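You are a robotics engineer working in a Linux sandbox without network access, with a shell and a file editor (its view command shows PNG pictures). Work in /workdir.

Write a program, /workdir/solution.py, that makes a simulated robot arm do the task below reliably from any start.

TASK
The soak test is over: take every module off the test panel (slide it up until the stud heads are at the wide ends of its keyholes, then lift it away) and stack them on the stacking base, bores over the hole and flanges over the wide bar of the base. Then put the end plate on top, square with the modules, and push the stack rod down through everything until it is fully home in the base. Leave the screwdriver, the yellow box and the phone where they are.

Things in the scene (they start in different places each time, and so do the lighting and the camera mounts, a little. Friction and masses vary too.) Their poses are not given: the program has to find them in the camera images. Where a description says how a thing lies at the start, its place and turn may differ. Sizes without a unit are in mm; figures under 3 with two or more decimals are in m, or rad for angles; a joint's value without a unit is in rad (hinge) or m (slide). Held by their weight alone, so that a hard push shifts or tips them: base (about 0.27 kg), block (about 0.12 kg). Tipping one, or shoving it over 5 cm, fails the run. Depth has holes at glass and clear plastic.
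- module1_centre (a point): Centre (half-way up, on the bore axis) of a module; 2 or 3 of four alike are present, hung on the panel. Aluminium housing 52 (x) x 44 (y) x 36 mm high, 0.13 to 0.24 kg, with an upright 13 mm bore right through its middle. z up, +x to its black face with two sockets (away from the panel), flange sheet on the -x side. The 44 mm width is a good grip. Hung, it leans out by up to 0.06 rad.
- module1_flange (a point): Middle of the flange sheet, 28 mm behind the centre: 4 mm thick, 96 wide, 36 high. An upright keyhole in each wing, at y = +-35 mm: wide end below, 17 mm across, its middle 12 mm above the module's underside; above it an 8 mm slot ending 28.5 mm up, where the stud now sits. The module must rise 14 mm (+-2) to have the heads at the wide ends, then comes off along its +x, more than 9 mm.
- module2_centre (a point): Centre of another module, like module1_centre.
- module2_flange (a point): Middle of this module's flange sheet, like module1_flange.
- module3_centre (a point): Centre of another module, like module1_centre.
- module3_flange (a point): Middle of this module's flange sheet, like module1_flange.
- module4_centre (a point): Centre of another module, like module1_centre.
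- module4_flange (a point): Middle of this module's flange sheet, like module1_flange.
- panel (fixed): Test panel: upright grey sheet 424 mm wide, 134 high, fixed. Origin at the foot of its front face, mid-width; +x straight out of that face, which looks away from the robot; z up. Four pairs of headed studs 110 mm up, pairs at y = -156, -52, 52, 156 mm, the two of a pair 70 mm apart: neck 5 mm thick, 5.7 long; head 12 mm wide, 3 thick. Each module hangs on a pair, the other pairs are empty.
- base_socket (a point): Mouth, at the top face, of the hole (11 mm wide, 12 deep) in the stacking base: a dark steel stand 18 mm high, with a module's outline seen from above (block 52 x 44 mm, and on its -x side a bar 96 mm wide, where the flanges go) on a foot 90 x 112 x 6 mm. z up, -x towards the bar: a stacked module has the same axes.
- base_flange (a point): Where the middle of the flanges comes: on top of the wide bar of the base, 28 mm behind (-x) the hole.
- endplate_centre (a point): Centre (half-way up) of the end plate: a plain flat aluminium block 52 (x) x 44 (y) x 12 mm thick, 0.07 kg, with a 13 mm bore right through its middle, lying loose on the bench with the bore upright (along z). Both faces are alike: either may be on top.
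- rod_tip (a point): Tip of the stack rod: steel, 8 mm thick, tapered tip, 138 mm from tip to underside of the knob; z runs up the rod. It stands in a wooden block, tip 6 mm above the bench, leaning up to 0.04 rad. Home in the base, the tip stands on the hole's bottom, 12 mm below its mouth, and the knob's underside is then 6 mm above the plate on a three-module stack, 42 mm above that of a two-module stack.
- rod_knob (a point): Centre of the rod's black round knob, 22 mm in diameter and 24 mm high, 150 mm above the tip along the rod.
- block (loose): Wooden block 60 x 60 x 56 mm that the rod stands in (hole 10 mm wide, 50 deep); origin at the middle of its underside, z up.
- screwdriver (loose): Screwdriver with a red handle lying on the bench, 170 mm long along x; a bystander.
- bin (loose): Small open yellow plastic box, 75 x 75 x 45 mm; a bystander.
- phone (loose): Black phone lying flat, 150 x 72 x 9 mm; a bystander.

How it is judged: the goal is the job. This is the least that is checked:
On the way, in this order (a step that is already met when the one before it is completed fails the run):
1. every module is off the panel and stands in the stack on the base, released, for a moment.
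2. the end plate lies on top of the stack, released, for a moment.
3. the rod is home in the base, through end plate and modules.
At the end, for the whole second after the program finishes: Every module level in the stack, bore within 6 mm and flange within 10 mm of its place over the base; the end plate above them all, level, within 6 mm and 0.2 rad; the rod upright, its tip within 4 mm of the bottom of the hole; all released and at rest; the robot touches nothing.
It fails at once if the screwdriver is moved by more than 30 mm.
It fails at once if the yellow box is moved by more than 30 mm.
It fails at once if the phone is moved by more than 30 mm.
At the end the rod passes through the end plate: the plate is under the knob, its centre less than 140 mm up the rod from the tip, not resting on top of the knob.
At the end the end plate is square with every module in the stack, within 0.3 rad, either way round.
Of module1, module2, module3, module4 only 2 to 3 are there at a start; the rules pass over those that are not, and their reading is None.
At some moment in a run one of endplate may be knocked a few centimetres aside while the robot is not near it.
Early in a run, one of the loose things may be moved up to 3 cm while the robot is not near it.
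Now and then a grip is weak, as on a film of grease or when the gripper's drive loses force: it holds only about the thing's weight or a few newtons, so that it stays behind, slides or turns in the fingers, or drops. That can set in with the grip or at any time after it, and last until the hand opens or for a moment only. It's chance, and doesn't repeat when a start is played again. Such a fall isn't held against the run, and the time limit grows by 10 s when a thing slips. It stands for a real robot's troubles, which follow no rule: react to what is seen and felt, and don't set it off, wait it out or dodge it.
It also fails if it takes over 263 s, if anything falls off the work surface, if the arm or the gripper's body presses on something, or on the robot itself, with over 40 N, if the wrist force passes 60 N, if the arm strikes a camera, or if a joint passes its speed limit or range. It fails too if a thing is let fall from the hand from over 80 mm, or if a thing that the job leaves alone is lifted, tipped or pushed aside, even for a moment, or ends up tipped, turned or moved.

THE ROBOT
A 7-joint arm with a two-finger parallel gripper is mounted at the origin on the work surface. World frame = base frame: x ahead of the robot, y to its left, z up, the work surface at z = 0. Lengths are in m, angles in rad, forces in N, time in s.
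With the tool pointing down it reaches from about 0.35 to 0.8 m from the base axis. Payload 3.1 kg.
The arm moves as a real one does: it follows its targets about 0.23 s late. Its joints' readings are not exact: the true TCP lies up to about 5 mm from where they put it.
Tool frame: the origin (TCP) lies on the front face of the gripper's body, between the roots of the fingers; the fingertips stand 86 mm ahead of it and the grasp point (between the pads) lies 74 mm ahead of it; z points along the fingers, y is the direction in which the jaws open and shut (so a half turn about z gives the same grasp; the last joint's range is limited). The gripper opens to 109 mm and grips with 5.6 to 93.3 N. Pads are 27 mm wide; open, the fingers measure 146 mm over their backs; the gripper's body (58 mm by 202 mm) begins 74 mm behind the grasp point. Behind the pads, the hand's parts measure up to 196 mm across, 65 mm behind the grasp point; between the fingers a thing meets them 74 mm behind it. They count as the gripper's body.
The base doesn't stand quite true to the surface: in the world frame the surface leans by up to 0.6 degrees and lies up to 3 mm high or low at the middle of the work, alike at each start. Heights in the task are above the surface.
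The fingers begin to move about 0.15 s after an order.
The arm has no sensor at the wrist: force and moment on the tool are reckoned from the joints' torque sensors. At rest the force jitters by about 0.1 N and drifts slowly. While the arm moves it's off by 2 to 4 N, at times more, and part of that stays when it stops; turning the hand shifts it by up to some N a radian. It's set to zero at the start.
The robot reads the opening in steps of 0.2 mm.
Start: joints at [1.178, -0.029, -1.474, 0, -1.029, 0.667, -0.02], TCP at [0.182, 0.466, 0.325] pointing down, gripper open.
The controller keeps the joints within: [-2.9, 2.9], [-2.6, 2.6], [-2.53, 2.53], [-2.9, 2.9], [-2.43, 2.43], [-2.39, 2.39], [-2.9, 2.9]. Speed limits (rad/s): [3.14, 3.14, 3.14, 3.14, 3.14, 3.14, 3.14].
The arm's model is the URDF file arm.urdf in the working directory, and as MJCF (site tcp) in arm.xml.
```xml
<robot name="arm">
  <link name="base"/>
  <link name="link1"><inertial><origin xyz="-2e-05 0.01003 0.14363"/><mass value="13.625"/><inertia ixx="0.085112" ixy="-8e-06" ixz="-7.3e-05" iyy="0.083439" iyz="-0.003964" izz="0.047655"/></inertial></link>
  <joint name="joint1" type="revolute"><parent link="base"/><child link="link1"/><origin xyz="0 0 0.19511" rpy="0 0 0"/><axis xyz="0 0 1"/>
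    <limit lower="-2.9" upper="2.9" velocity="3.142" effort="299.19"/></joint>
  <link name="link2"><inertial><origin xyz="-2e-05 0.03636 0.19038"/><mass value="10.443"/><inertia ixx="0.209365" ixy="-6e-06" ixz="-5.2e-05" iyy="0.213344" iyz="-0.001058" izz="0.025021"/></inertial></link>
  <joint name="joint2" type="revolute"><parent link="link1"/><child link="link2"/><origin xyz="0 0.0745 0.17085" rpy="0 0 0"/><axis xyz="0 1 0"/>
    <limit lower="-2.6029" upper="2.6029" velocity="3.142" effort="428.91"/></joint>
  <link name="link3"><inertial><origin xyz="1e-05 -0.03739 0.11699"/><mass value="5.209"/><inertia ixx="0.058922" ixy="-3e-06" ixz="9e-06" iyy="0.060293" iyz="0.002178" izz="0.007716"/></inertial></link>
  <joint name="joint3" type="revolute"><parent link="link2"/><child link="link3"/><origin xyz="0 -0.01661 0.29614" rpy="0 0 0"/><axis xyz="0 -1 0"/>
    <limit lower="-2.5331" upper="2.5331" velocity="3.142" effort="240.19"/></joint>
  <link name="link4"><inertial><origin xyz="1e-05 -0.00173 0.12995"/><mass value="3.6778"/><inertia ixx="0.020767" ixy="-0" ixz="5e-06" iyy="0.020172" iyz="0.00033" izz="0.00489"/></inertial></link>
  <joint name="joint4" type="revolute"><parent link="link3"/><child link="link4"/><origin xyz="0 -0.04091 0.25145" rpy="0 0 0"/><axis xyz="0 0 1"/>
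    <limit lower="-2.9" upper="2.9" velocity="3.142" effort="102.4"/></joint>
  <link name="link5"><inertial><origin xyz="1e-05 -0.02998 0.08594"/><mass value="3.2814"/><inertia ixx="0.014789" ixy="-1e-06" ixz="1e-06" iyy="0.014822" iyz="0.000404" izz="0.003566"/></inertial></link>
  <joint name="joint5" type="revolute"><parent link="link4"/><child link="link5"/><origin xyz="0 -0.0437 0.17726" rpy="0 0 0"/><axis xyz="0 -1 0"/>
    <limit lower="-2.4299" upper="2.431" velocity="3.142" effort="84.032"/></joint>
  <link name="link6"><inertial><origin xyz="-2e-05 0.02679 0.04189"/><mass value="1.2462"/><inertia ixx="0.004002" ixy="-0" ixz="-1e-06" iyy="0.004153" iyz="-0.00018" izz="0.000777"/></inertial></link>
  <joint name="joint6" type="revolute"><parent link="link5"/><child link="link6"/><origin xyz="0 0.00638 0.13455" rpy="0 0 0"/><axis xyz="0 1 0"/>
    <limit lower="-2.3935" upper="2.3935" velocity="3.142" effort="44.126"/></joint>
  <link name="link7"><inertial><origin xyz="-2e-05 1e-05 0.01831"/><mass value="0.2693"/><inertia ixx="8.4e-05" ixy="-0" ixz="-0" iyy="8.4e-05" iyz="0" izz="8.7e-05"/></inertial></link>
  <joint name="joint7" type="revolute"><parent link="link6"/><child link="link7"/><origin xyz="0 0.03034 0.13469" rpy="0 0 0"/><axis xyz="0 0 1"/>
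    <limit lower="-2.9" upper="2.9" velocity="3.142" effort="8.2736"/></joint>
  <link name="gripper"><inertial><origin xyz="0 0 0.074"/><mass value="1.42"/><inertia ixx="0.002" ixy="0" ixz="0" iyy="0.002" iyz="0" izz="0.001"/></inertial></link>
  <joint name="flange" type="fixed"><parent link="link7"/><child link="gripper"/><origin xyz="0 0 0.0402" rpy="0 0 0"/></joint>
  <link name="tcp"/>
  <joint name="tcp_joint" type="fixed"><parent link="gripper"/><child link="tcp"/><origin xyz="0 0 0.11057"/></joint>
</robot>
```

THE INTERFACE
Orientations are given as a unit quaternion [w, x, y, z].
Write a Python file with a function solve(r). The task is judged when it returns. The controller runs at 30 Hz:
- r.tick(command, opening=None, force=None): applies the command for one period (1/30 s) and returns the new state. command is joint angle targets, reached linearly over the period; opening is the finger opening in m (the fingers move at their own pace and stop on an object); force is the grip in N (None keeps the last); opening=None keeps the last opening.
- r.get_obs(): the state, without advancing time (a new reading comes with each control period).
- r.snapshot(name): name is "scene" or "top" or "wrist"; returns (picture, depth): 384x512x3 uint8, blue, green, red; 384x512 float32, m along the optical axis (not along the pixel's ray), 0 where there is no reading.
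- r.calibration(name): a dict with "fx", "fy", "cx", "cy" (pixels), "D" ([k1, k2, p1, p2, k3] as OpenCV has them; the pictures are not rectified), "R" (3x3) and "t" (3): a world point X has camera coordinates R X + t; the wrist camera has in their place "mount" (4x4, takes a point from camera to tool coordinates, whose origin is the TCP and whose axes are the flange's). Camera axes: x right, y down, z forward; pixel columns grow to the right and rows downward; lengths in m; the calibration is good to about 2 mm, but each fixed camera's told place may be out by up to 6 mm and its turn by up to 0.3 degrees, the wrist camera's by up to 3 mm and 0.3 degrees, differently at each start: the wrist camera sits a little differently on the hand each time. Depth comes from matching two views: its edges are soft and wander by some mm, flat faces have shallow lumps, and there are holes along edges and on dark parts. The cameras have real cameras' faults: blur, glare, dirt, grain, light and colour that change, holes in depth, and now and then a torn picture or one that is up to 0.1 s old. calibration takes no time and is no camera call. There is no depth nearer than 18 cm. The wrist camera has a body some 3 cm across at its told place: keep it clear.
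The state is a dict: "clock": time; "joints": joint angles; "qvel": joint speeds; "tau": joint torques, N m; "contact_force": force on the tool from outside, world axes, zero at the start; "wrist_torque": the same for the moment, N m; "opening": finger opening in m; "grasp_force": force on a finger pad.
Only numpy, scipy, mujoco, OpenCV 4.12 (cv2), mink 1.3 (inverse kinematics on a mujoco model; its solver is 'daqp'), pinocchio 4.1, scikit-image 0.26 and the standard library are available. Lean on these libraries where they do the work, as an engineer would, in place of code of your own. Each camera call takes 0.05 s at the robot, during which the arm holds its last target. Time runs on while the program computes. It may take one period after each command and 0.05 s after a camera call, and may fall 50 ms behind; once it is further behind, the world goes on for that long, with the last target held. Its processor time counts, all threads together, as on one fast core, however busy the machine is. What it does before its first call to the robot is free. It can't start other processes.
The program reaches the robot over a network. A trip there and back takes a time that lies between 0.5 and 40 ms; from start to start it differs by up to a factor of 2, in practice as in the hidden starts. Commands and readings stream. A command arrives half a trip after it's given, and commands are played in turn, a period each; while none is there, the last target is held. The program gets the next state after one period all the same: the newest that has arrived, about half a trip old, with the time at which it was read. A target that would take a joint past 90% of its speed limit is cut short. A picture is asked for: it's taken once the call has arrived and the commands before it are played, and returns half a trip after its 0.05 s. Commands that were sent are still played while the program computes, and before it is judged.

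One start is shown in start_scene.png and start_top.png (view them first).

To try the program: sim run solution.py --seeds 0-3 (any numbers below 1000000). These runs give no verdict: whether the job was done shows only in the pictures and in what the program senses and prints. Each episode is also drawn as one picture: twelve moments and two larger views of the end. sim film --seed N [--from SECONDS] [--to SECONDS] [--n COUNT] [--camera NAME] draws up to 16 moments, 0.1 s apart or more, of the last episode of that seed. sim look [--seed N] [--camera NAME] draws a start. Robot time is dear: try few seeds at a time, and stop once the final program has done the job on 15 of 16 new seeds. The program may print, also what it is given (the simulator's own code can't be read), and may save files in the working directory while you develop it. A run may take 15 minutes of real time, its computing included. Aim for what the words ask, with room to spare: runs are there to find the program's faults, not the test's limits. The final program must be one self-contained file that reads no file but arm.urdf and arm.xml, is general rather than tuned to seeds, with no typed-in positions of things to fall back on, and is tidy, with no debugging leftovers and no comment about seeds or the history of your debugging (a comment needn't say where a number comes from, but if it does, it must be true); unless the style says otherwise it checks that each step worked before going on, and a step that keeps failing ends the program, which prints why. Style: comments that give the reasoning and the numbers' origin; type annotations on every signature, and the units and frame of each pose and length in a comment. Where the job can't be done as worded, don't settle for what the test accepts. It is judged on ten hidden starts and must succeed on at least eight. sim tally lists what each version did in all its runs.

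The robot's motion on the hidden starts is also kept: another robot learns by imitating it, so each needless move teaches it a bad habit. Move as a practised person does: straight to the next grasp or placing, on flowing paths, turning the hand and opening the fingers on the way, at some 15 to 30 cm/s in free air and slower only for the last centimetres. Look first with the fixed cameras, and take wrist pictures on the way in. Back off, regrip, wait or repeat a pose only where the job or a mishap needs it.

View /workdir/start_scene.png

View /workdir/start_top.png

```bash
cd /workdir; ls -la; cat arm.xml; sim --help; nproc; python3 --version
```

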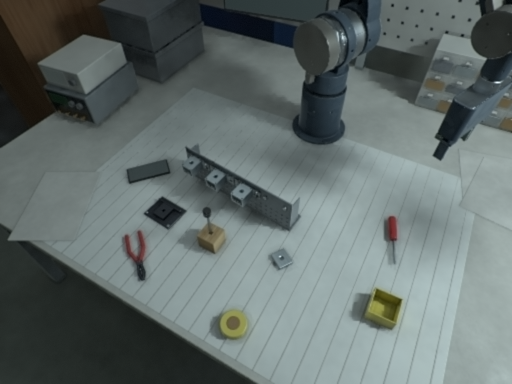

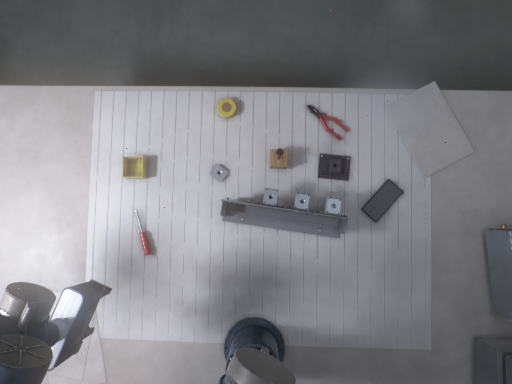

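```text
total 416
drwxr-xr-x  3 agent agent   4096 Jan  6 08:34 .
drwxr-xr-x 23 root  root    4096 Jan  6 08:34 ..
-rw-r--r--  1 agent agent   3497 Jan  1  1970 arm.urdf
-rw-r--r--  1 agent agent   2431 Jan  1  1970 arm.xml
drwxr-xr-x  2 agent agent   4096 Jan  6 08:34 pics
-rw-r--r--  1 agent agent 210426 Jan  1  1970 start_scene.png
-rw-r--r--  1 agent agent 189623 Jan  1  1970 start_top.png
<mujoco model="arm">
  <compiler angle="radian" eulerseq="XYZ"/>
  <worldbody>
    <body name="link1" pos="0 0 0.19511" euler="0 0 0">
      <joint name="joint1" axis="0 0 1" range="-2.9 2.9" armature="8.43"/>
      <inertial pos="-2e-05 0.01003 0.14363" mass="13.625" fullinertia="0.085112 0.083439 0.047655 -8e-06 -7.3e-05 -0.003964"/>
      <body name="link2" pos="0 0.0745 0.17085" euler="0 0 0">
        <joint name="joint2" axis="0 1 0" range="-2.6029 2.6029" armature="14.2"/>
        <inertial pos="-2e-05 0.03636 0.19038" mass="10.443" fullinertia="0.209365 0.213344 0.025021 -6e-06 -5.2e-05 -0.001058"/>
        <body name="link3" pos="0 -0.01661 0.29614" euler="0 0 0">
          <joint name="joint3" axis="0 -1 0" range="-2.5331 2.5331" armature="4.96"/>
          <inertial pos="1e-05 -0.03739 0.11699" mass="5.209" fullinertia="0.058922 0.060293 0.007716 -3e-06 9e-06 0.002178"/>
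          <body name="link4" pos="0 -0.04091 0.25145" euler="0 0 0">
            <joint name="joint4" axis="0 0 1" range="-2.9 2.9" armature="1.03"/>
            <inertial pos="1e-05 -0.00173 0.12995" mass="3.6778" fullinertia="0.020767 0.020172 0.00489 -0 5e-06 0.00033"/>
            <body name="link5" pos="0 -0.0437 0.17726" euler="0 0 0">
              <joint name="joint5" axis="0 -1 0" range="-2.4299 2.431" armature="0.686"/>
              <inertial pos="1e-05 -0.02998 0.08594" mass="3.2814" fullinertia="0.014789 0.014822 0.003566 -1e-06 1e-06 0.000404"/>
              <body name="link6" pos="0 0.00638 0.13455" euler="0 0 0">
                <joint name="joint6" axis="0 1 0" range="-2.3935 2.3935" armature="0.344"/>
                <inertial pos="-2e-05 0.02679 0.04189" mass="1.2462" fullinertia="0.004002 0.004153 0.000777 -0 -1e-06 -0.00018"/>
                <body name="link7" pos="0 0.03034 0.13469" euler="0 0 0">
                  <joint name="joint7" axis="0 0 1" range="-2.9 2.9" armature="0.0209"/>
                  <inertial pos="-2e-05 1e-05 0.01831" mass="0.2693" fullinertia="8.4e-05 8.4e-05 8.7e-05 -0 -0 0"/>
                  <body name="gripper" pos="0 0 0.0402" euler="0 0 0">
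                    <inertial pos="0 0 0.074" mass="1.42" diaginertia="0.002 0.002 0.001"/>
                    <site name="tcp" pos="0 0 0.11057"/>
                  </body>
                </body>
              </body>
            </body>
          </body>
        </body>
      </body>
    </body>
  </worldbody>
</mujoco>usage: sim [-h] {run,look,film,tally} ...

positional arguments:
  {run,look,film,tally}

options:
  -h, --help            show this help message and exit
4
Python 3.13.15
```

```bash
cd /workdir; for c in run look film tally; do sim $c --help; done; ls pics; for s in 1 2 3; do sim look --seed $s; done; ls pics; python3 -c "import matplotlib; print(matplotlib.__version__)"
```

```text
usage: sim run [-h] [--seeds SEEDS] [--film] program

positional arguments:
  program

options:
  -h, --help     show this help message and exit
  --seeds SEEDS
  --film
usage: sim look [-h] [--seed SEED] [--camera CAMERA]

options:
  -h, --help       show this help message and exit
  --seed SEED
  --camera CAMERA
usage: sim film [-h] [--seed SEED] [--from START] [--to STOP] [--n N]
                [--camera CAMERA]

options:
  -h, --help       show this help message and exit
  --seed SEED
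  --from START
  --to STOP
  --n N
  --camera CAMERA
usage: sim tally [-h] [program]

positional arguments:
  program

options:
  -h, --help  show this help message and exit
picture: /workdir/pics/look_1.png
picture: /workdir/pics/look_2.png
picture: /workdir/pics/look_3.png
look_1.png
look_2.png
look_3.png
Traceback (most recent call last):
  File "<string>", line 1, in <module>
    import matplotlib; print(matplotlib.__version__)
    ^^^^^^^^^^^^^^^^^
ModuleNotFoundError: No module named 'matplotlib'
```

View /workdir/pics/look_1.png

View /workdir/pics/look_2.png

View /workdir/pics/look_3.png

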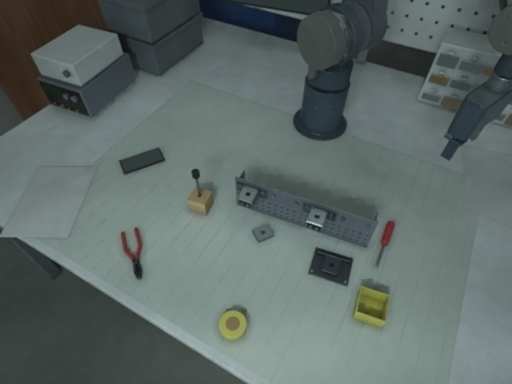

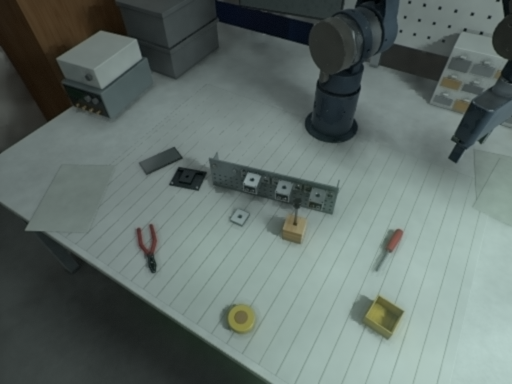

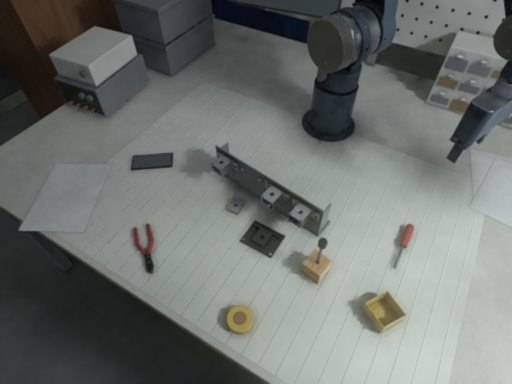

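```bash
cd /workdir; mkdir -p dev data; cat > dev/cap0.py <<'E'
import numpy as np, pickle, time, os
def solve(r):
    d={'obs':r.get_obs()}
    for n in ['scene','top','wrist']:
        d[n+'_cal']=r.calibration(n)
        d[n]=[r.snapshot(n) for _ in range(3)]
    print(r.get_obs())
    for n in ['scene','top','wrist']: print(n,d[n+'_cal'])
    k=0
    while os.path.exists(f'/workdir/data/fix_{k}.pkl'): k+=1
    pickle.dump(d,open(f'/workdir/data/fix_{k}.pkl','wb'))
    print('saved',k, os.getcwd())
E
time sim run dev/cap0.py --seeds 0; ls data pics
```

```text
seed 0: ran (1.78 s)
  peaks (forces smoothed over 0.04 s; joint_speed as a share of its limit): {'wrist_N': 0.06, 'joint_speed': 0.0}
  printed:
    {'clock': 0.4833, 'joints': array([ 1.17800454e+00, -2.17617549e-02, -1.47451645e+00,  1.46104488e-03,
           -1.03185718e+00,  6.67295182e-01, -1.99984957e-02]), 'qvel': array([ 0.00217005, -0.00126231, -0.00139839,  0.00095864,  0.00273971,
            0.00035109, -0.00157964]), 'tau': array([-9.32197381e-02, -4.92526747e+01,  5.30515244e+01, -2.73579470e+00,
            3.83524893e+00, -1.42723332e-01, -1.10026298e-03]), 'contact_force': array([ 0.01065192, -0.29074265, -0.25816939]), 'wrist_torque': array([-0.01795892,  0.00939221, -0.00964291]), 'grasp_force': 0.0, 'opening': 0.109375}
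    scene {'fx': 350.6773333333333, 'fy': 350.6773333333333, 'cx': 255.5, 'cy': 191.5, 'D': array([-0.05,  0.06,  0.  ,  0.  ,  0.  ]), 'R': array([[-0.52431733,  0.85139633,  0.01468436],
           [ 0.66048404,  0.41751071, -0.6240558 ],
           [-0.5374497 , -0.31750448, -0.78124179]]), 't': array([ 0.28109517, -0.26674179,  1.43107434])}
    top {'fx': 348.6, 'fy': 347.664, 'cx': 257.3, 'cy': 198.612, 'D': array([-0.05182,  0.05373,  0.00024,  0.00125, -0.01751]), 'R': array([[-0.00735383, -0.99995726, -0.00560378],
           [-0.99709589,  0.00775735, -0.07576018],
           [ 0.07580041,  0.00503038, -0.99711032]]), 't': array([-0.02631703,  0.53743422,  1.21511573])}
    wrist {'fx': 309.424, 'fy': 309.04, 'cx': 258.62800000000004, 'cy': 194.57999999999998, 'D': array([-0.05493,  0.06503,  0.00039,  0.0004 , -0.02088]), 'mount': array([[-8.97657316e-04,  9.59269672e-01,  2.82490515e-01,
            -8.47706332e-02],
           [-9.99999593e-01, -8.35848827e-04, -3.39312353e-04,
             2.01420636e-02],
           [-8.93726834e-05, -2.82490705e-01,  9.59270032e-01,
            -9.13236697e-02],
           [ 0.00000000e+00,  0.00000000e+00,  0.00000000e+00,
             1.00000000e+00]])}
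    saved 0 /workdir
1 run
data:
fix_0.pkl

pics:
look_1.png
look_2.png
look_3.png

real	0m15.362s
user	0m0.058s
sys	0m0.013s
```

```bash
cd /workdir; time sim run dev/cap0.py --seeds 1-7 | grep -E "seed|saved"; ls data
cat > dev/v0.py <<'E'
import pickle, numpy as np, cv2, sys
def cloud(dep,c):
    K=np.array([[c['fx'],0,c['cx']],[0,c['fy'],c['cy']],[0,0,1]])
    u,v=np.meshgrid(np.arange(512),np.arange(384))
    n=cv2.undistortPoints(np.stack([u,v],-1).reshape(-1,1,2).astype(np.float64),K,c['D']).reshape(384,512,2)
    P=np.dstack([n*dep[...,None],dep])
    return (P-c['t'])@c['R']
d=pickle.load(open(f'data/fix_{sys.argv[1]}.pkl','rb'))
rows=[]
for n,(x0,y0) in [('top',(110,100)),('scene',(110,120))]:
    im,dep=d[n][0]
    P=cloud(dep,d[n+'_cal'])
    h=cv2.applyColorMap(np.clip((P[...,2]+.02)/.18*255,0,255).astype(np.uint8),cv2.COLORMAP_TURBO); h[dep==0]=0
    rows.append(np.hstack([cv2.resize(a[y0:y0+190,x0:x0+300],None,fx=3,fy=3,interpolation=cv2.INTER_CUBIC) for a in (im,h)]))
cv2.imwrite('pics/v.png',np.vstack(rows))
cv2.imwrite('pics/w.png',d['wrist'][0][0])
E
python3 dev/v0.py 0
```

View /workdir/pics/v.png

View /workdir/pics/w.png

```text
seed 1: ran (1.77 s)
    saved 2 /workdir
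seed 2: ran (1.77 s)
    saved 3 /workdir
seed 3: ran (1.8 s)
    saved 1 /workdir
seed 4: ran (1.79 s)
    saved 4 /workdir
seed 5: ran (1.8 s)
    saved 6 /workdir
seed 6: ran (1.77 s)
    saved 7 /workdir
seed 7: ran (1.79 s)
    saved 5 /workdir
fix_0.pkl
fix_1.pkl
fix_2.pkl
fix_3.pkl
fix_4.pkl
fix_5.pkl
fix_6.pkl
fix_7.pkl

real	0m35.002s
user	0m0.072s
sys	0m0.020s
```

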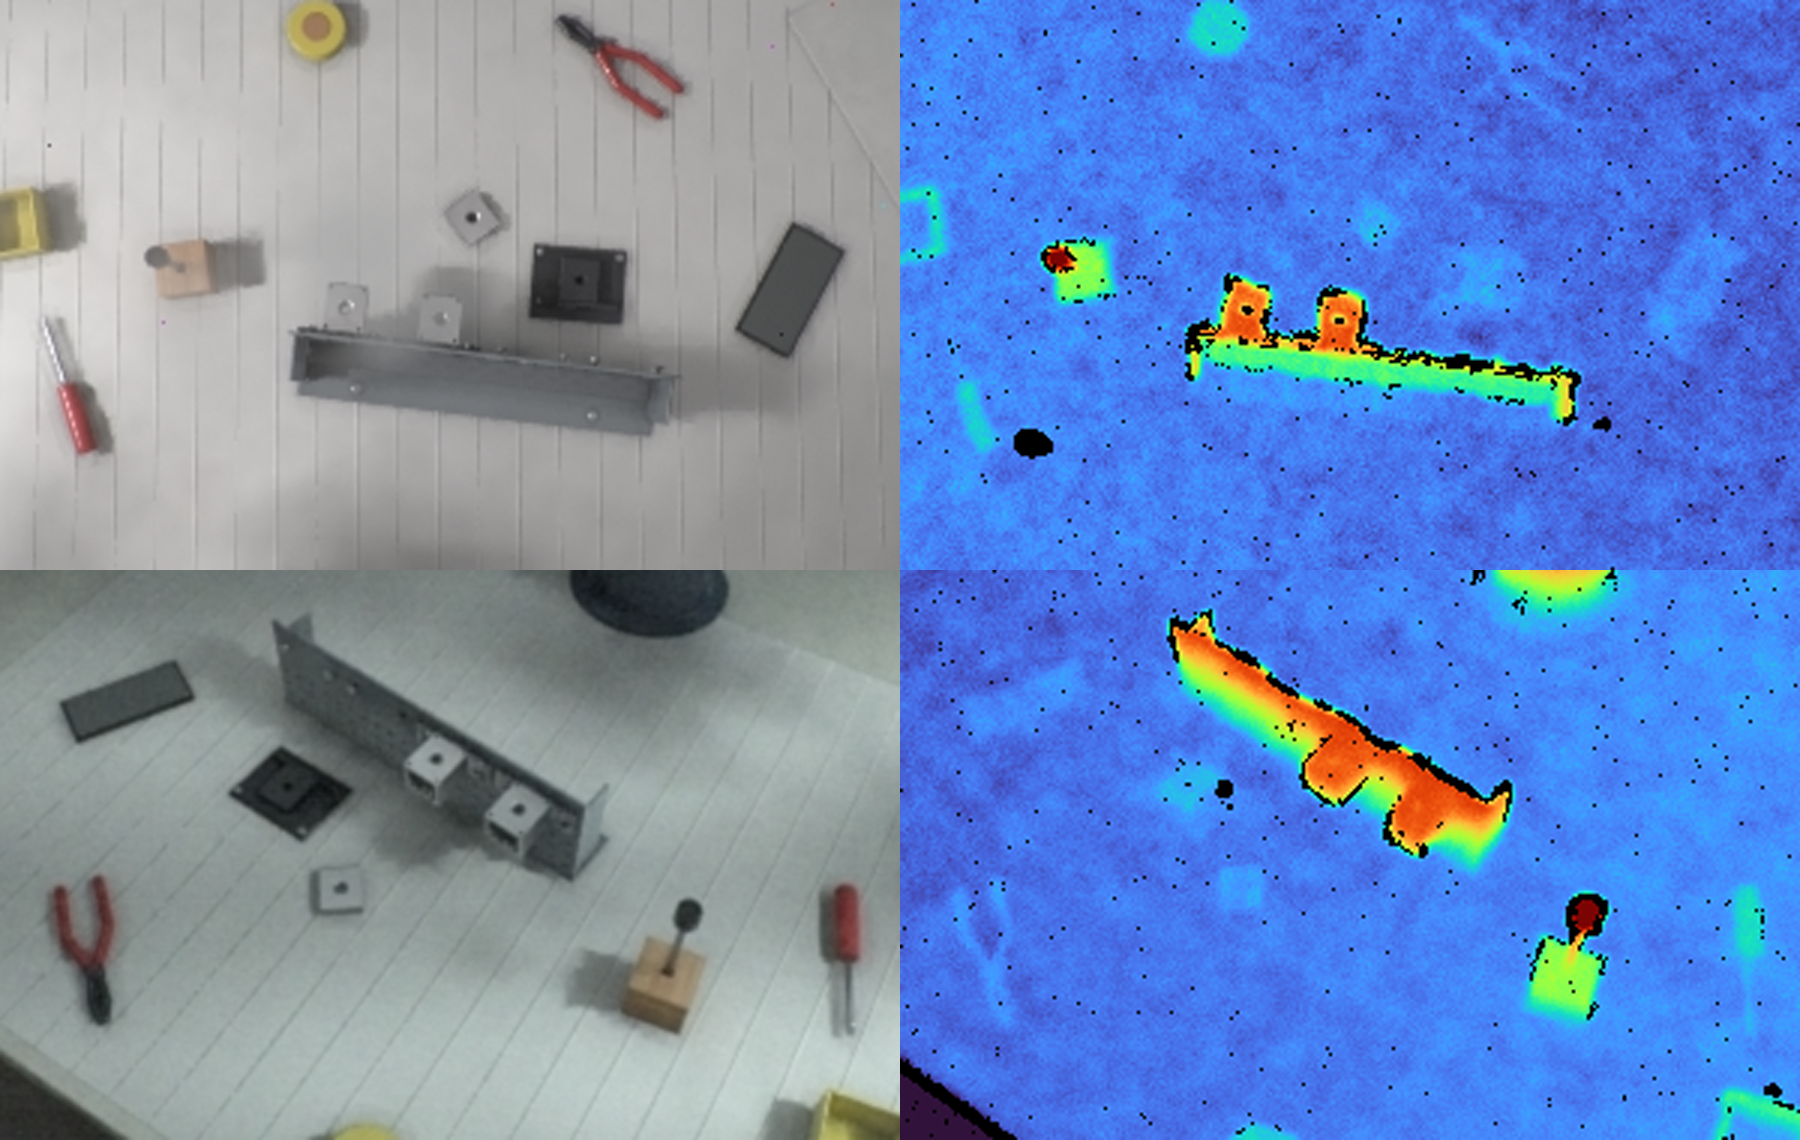

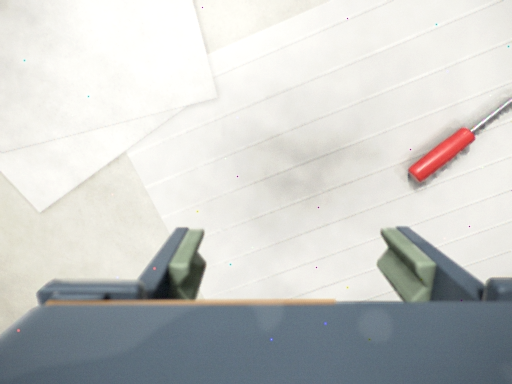

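```bash
cd /workdir; cat > dev/v1.py <<'E'
import pickle, numpy as np, cv2, sys
ims=[]
for k in range(8):
    d=pickle.load(open(f'data/fix_{k}.pkl','rb'))
    c=d['top_cal']; K=np.array([[c['fx'],0,c['cx']],[0,c['fy'],c['cy']],[0,0,1]])
    xs=np.arange(.9,.25,-.00125); ys=np.arange(.55,-.55,-.00125)
    X,Y=np.meshgrid(xs,ys,indexing='ij'); P=np.stack([X,Y,0*X+.01],-1).reshape(-1,3)
    uv=cv2.projectPoints(P,cv2.Rodrigues(c['R'])[0],c['t'],K,c['D'])[0].reshape(*X.shape,2).astype(np.float32)
    im=cv2.remap(d['top'][0][0],uv[...,0],uv[...,1],cv2.INTER_CUBIC)
    for x in np.arange(.3,.9,.1): cv2.putText(im,f'{x:.1f}-',(0,int((.9-x)/.00125)+4),0,.4,(0,0,255))
    for y in np.arange(-.5,.55,.1): cv2.putText(im,f'|{y:.1f}',(int((.55-y)/.00125),12),0,.4,(0,0,255))
    ims.append(im)
    print(d['wrist_cal']['mount'][:3,3], -c['R'].T@c['t'], -d['scene_cal']['R'].T@d['scene_cal']['t'],d['obs']['joints'].round(3))
cv2.imwrite('pics/v.png',np.vstack([np.hstack(ims[i:i+2]) for i in range(0,8,2)]))
E
python3 dev/v1.py
```

View /workdir/pics/v.png

```text
[-0.08477063  0.02014206 -0.09132367] [ 0.44357366 -0.03659746  1.25217308] [1.09269223 0.32641667 0.9474256 ] [ 1.178e+00 -2.200e-02 -1.475e+00  1.000e-03 -1.032e+00  6.670e-01
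 -2.000e-02]
[-0.08476993  0.02014129 -0.0913245 ] [ 0.45055616 -0.02607854  1.27952665] [1.11121039 0.31723313 0.93437858] [ 1.178e+00 -2.200e-02 -1.475e+00  1.000e-03 -1.032e+00  6.670e-01
 -2.000e-02]
[-0.08477044  0.02013974 -0.09132479] [ 0.42520219 -0.02651143  1.27398304] [1.09585439 0.3030311  0.9104247 ] [ 1.178e+00 -2.200e-02 -1.475e+00  1.000e-03 -1.032e+00  6.670e-01
 -2.000e-02]
[-0.08477037  0.0201389  -0.09132519] [ 0.43647643 -0.01009042  1.28097684] [1.11138563 0.33407733 0.9323122 ] [ 1.178e+00 -2.200e-02 -1.475e+00  1.000e-03 -1.032e+00  6.670e-01
 -2.000e-02]
[-0.0847707   0.02013894 -0.09132494] [ 0.42775142 -0.03884664  1.27495531] [1.10787938 0.34222292 0.93465268] [ 1.178e+00 -2.200e-02 -1.475e+00  1.000e-03 -1.032e+00  6.670e-01
 -2.000e-02]
[-0.08476963  0.02013726 -0.09132639] [ 0.42427888 -0.03523335  1.25667536] [1.0849781  0.31125792 0.90943555] [ 1.178e+00 -2.200e-02 -1.475e+00  1.000e-03 -1.032e+00  6.670e-01
 -2.000e-02]
[-0.08477034  0.02014049 -0.09132454] [ 0.43696081 -0.01518827  1.26381436] [1.0991185  0.31359121 0.93470138] [ 1.178e+00 -2.200e-02 -1.475e+00  1.000e-03 -1.032e+00  6.670e-01
 -2.000e-02]
[-0.08477015  0.02014018 -0.09132481] [ 0.46383747 -0.0411569   1.26592432] [1.09462771 0.31894207 0.94037581] [ 1.178e+00 -2.200e-02 -1.475e+00  1.000e-03 -1.032e+00  6.670e-01
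 -2.000e-02]
```

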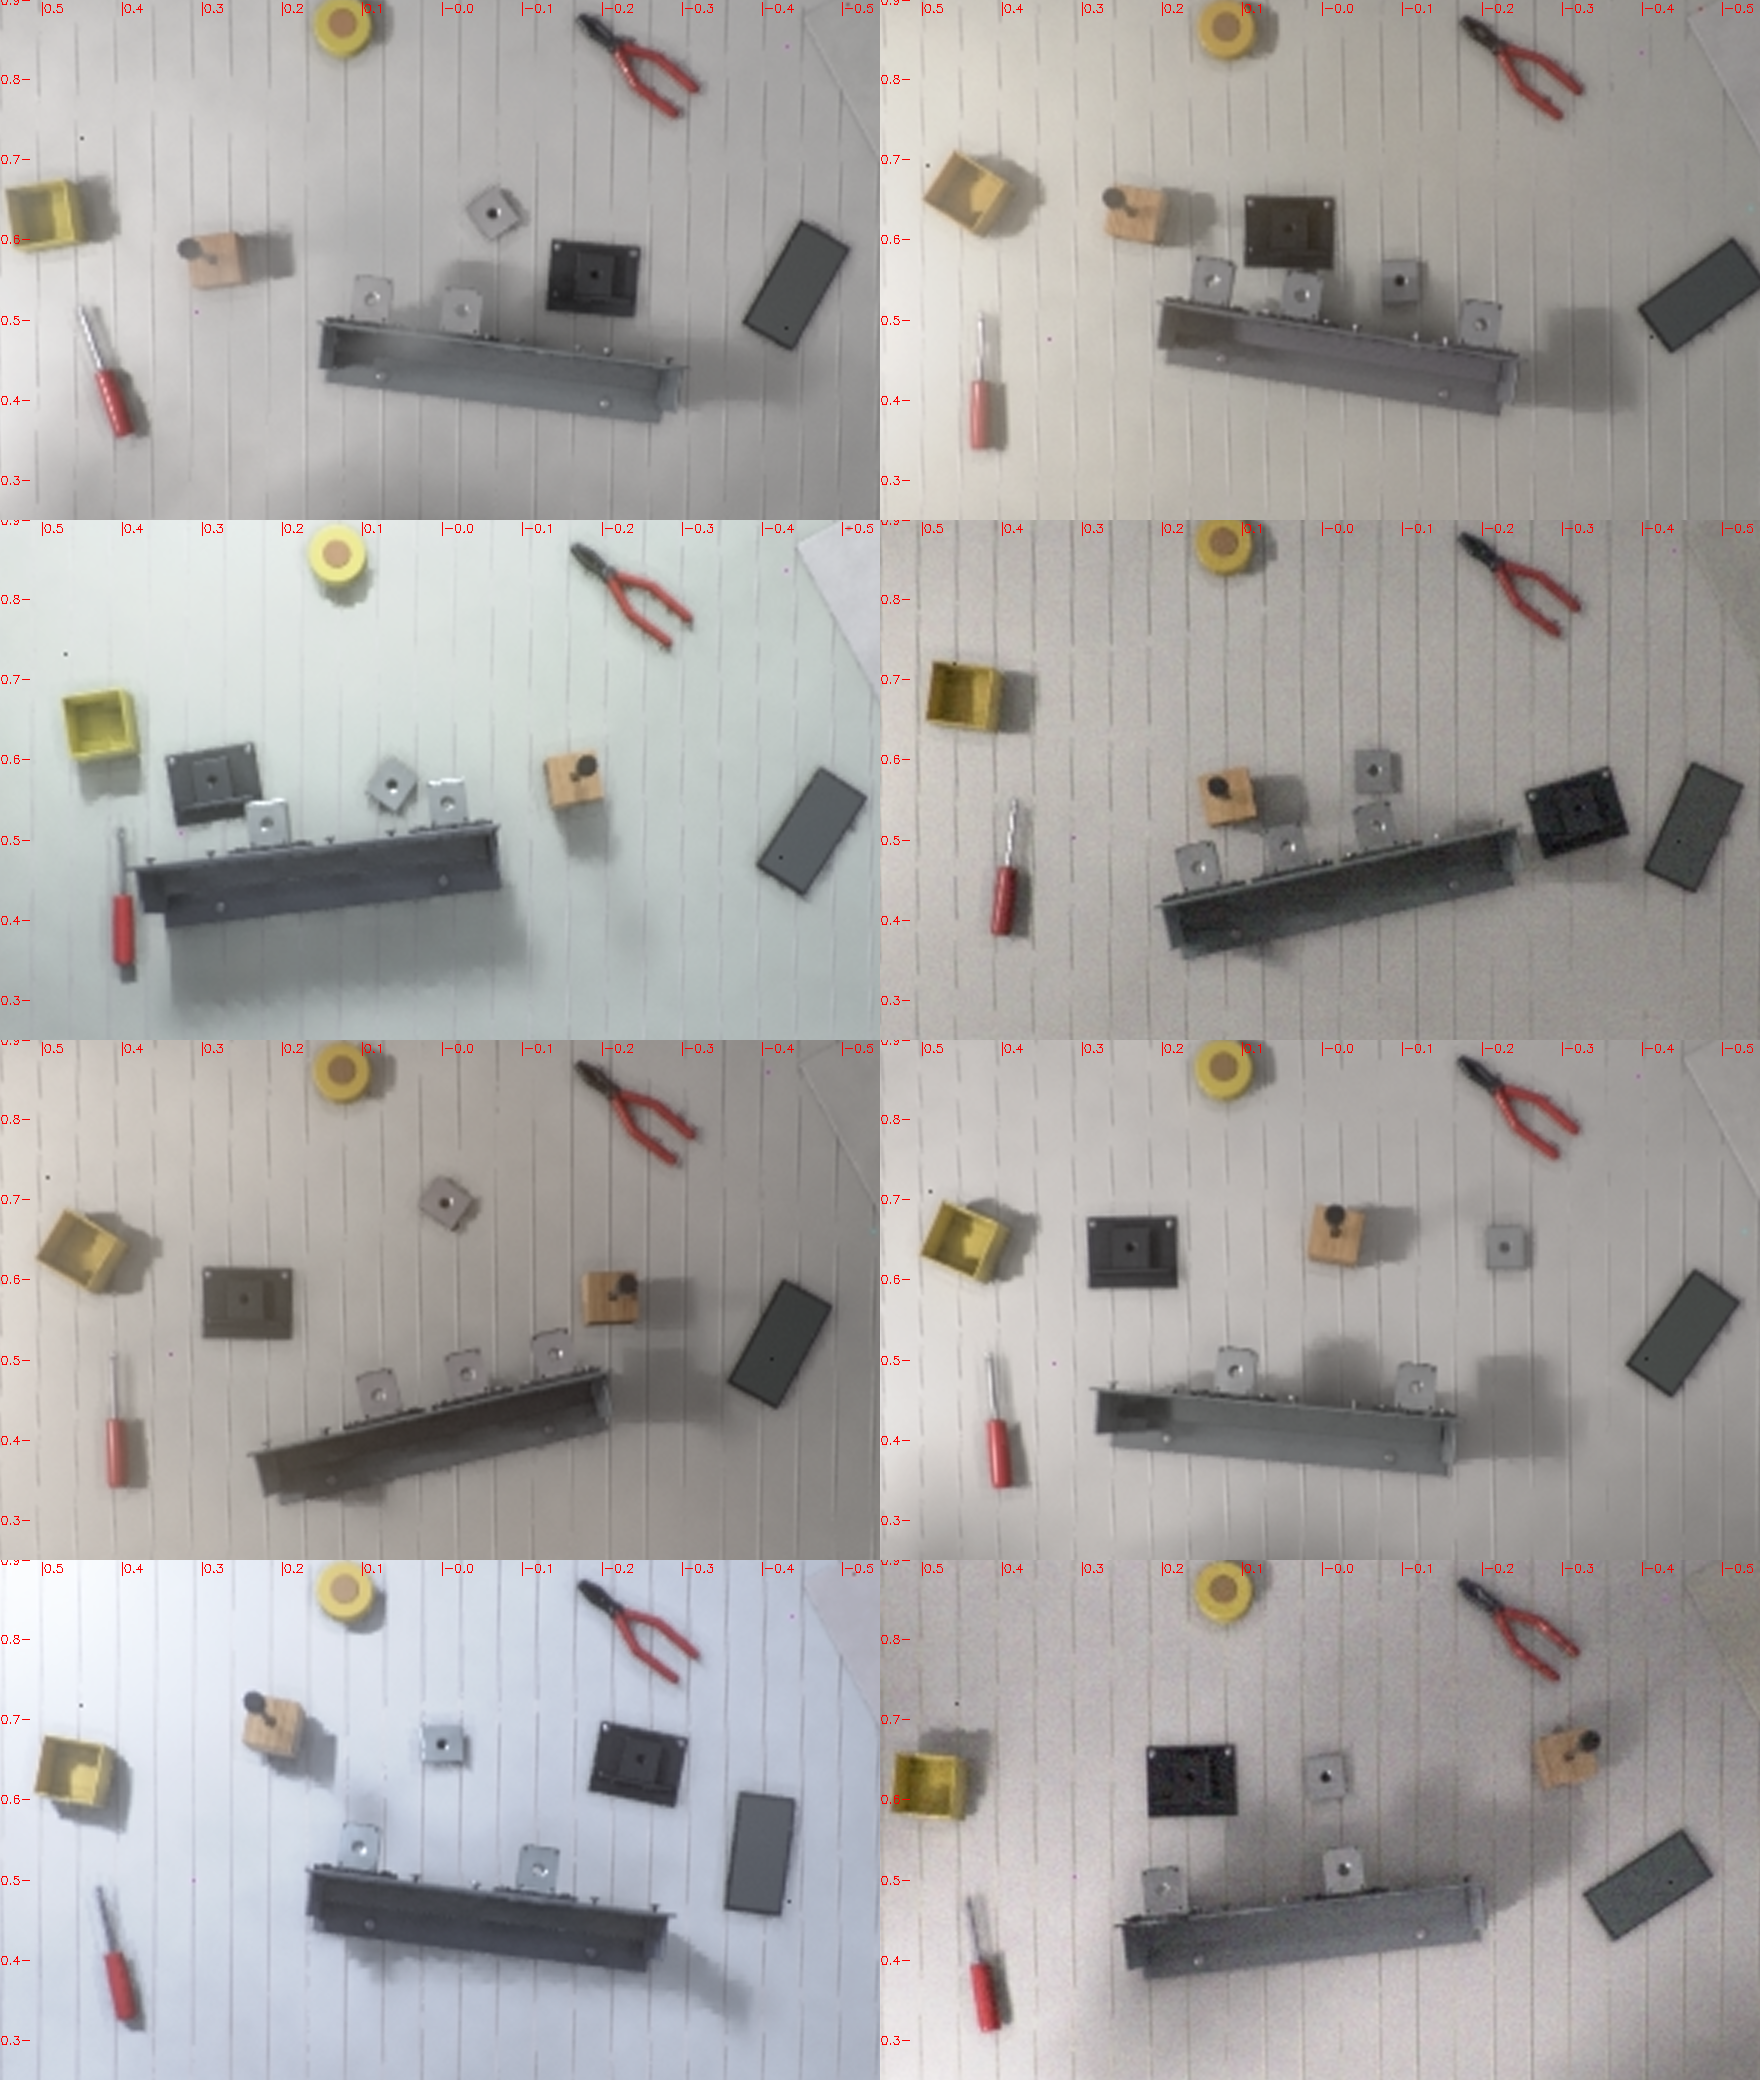

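```bash
cd /workdir; cat > dev/cap1.py <<'E'
import numpy as np, pickle, time, os, mujoco, mink
from scipy.spatial.transform import Rotation as Ro
m=mujoco.MjModel.from_xml_path('arm.xml'); cfg=mink.Configuration(m)
def fk(q):
    cfg.update(q); return cfg.get_transform_frame_to_world('tcp','site').as_matrix()
ft=mink.FrameTask('tcp','site',1.0,0.5); pt=mink.PostureTask(m,cost=np.array([0,0,0,0,0,1,0])*1e-2+1e-5)
def ik(T,q):
    cfg.update(q); ft.set_target(mink.SE3.from_matrix(T))
    for i in range(6):
        cfg.integrate_inplace(mink.solve_ik(cfg,[ft,pt],1.0,'daqp',damping=1e-8),1.0)
    return cfg.q.copy()
def solve(r):
    o=r.get_obs(); q=o['joints'].copy(); pt.set_target(q); log=[]; pics=[]
    T=fk(q); print(T.round(3))
    st={'p':T[:3,3].copy(),'yaw':np.arctan2(-T[1,0],-T[0,0]),'q':q}
    def go(p,yaw,dur,op=None,hold=20):
        n=int(dur*30); p=np.array(p)+[0,0,.074]
        for i in range(1,n+1+hold):
            s=min(1,i/n); s=s**3*(10-15*s+6*s*s)
            T=np.eye(4); T[:3,3]=st['p']+(p-st['p'])*s
            T[:3,:3]=Ro.from_euler('z',st['yaw']+(yaw-st['yaw'])*s).as_matrix()@np.diag([-1,1,-1.])
            st['q']=ik(T,st['q']); o=r.tick(st['q'],op); log.append((st['q'],o))
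        st['p']=p; st['yaw']=yaw
    def snap():
        a=r.get_obs(); s=r.snapshot('wrist'); b=r.get_obs(); pics.append((s,a,b,fk(b['joints'])))
        print(len(pics)-1,a['clock'],b['clock'],((fk(b['joints'])[:3,3]-st['p'])*1e3).round(2),(b['joints']-st['q']).round(4),b['contact_force'].round(2))
    snap()
    go([.575,.28,.25],0,2.5,.07); snap()
    go([.575,.28,.20],0,1); snap()
    go([.52,.08,.22],-.1,1.5); snap()
    go([.52,.08,.16],-.1,1); snap()
    go([.633,-.063,.16],0,1.5); snap()
    go([.633,-.063,.08],0,1); snap()
    go([.56,-.19,.16],-.05,1.5); snap()
    go([.56,-.19,.09],-.05,1); snap()
    pickle.dump(dict(log=log,pics=pics,cal=r.calibration('wrist')),open('/workdir/data/tour0.pkl','wb'))
E
time sim run dev/cap1.py --seeds 0
cat > dev/v2.py <<'E'
import pickle, numpy as np, cv2, sys
d=pickle.load(open('data/tour0.pkl','rb')); c=d['cal']
K=np.array([[c['fx'],0,c['cx']],[0,c['fy'],c['cy']],[0,0,1]])
u,v=np.meshgrid(np.arange(512),np.arange(384))
n=cv2.undistortPoints(np.stack([u,v],-1).reshape(-1,1,2).astype(np.float64),K,c['D']).reshape(384,512,2)
out=[]
for (im,dep),a,b,T in d['pics'][1:]:
    W=T@c['mount']; P=np.dstack([n*dep[...,None],dep])@W[:3,:3].T+W[:3,3]
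    h=cv2.applyColorMap(((P[...,2]+.01)%.05/.05*255).astype(np.uint8),cv2.COLORMAP_TURBO); h[dep==0]=0
    out.append(np.hstack([im,h]))
cv2.imwrite('pics/v.png',np.vstack([np.hstack(out[i:i+2]) for i in range(0,8,2)]))
E
python3 dev/v2.py
```

View /workdir/pics/v.png

```text
seed 0: ran (18.12 s)
  peaks (forces smoothed over 0.04 s; joint_speed as a share of its limit): {'wrist_N': 0.9, 'joint_speed': 0.18}
  printed:
    [[-0.364 -0.931 -0.005  0.181]
     [-0.931  0.364 -0.009  0.465]
     [ 0.01   0.002 -1.     0.321]
     [ 0.     0.     0.     1.   ]]
    0 0.0 0.05 [-0.02  0.01  0.01] [ 0. -0.  0. -0. -0.  0. -0.] [-0.05 -0.02 -0.  ]
    1 3.2167 3.275 [-0.03 -0.13  0.05] [ 0.0001 -0.0002 -0.0002 -0.0005  0.      0.0001 -0.    ] [ 6.42 -6.49 -1.53]
    2 4.9417 4.9917 [0.06 0.11 0.11] [ 0.      0.      0.0002  0.0002 -0.     -0.0001 -0.    ] [ 6.67 -6.81 -0.16]
    3 7.1583 7.2167 [ 0.06  0.23 -0.05] [ 0.0003  0.0002  0.0001  0.0002  0.0001 -0.0001  0.0001] [ 6.74 -6.19 -0.36]
    4 8.8833 8.9333 [ 0.12 -0.01  0.14] [ 0.     -0.0001  0.0002 -0.0001 -0.0001 -0.0001 -0.    ] [ 6.68 -7.58  1.01]
    5 11.1 11.1583 [-0.09  0.1   0.05] [ 0.0002 -0.0003 -0.0003 -0.0001  0.      0.0001  0.0001] [ 6.15 -6.13 -0.17]
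    6 12.825 12.875 [ 0.06 -0.07  0.22] [-0.     -0.0002  0.0002 -0.0001 -0.0001  0.0001  0.    ] [ 6.97 -6.12  0.28]
    7 15.0417 15.1 [-0.01  0.23 -0.1 ] [ 0.0002  0.0001 -0.0001  0.0002  0.      0.0002  0.    ] [ 6.88 -6.92 -0.78]
    8 16.7667 16.8167 [0.2  0.01 0.19] [ 0.     -0.0001  0.0002  0.0002 -0.0001 -0.0003 -0.    ] [ 6.49 -6.36  0.21]
seed 0 drawn, picture: /workdir/pics/film_9_0.png
1 run

real	0m56.583s
user	0m0.072s
sys	0m0.008s
```

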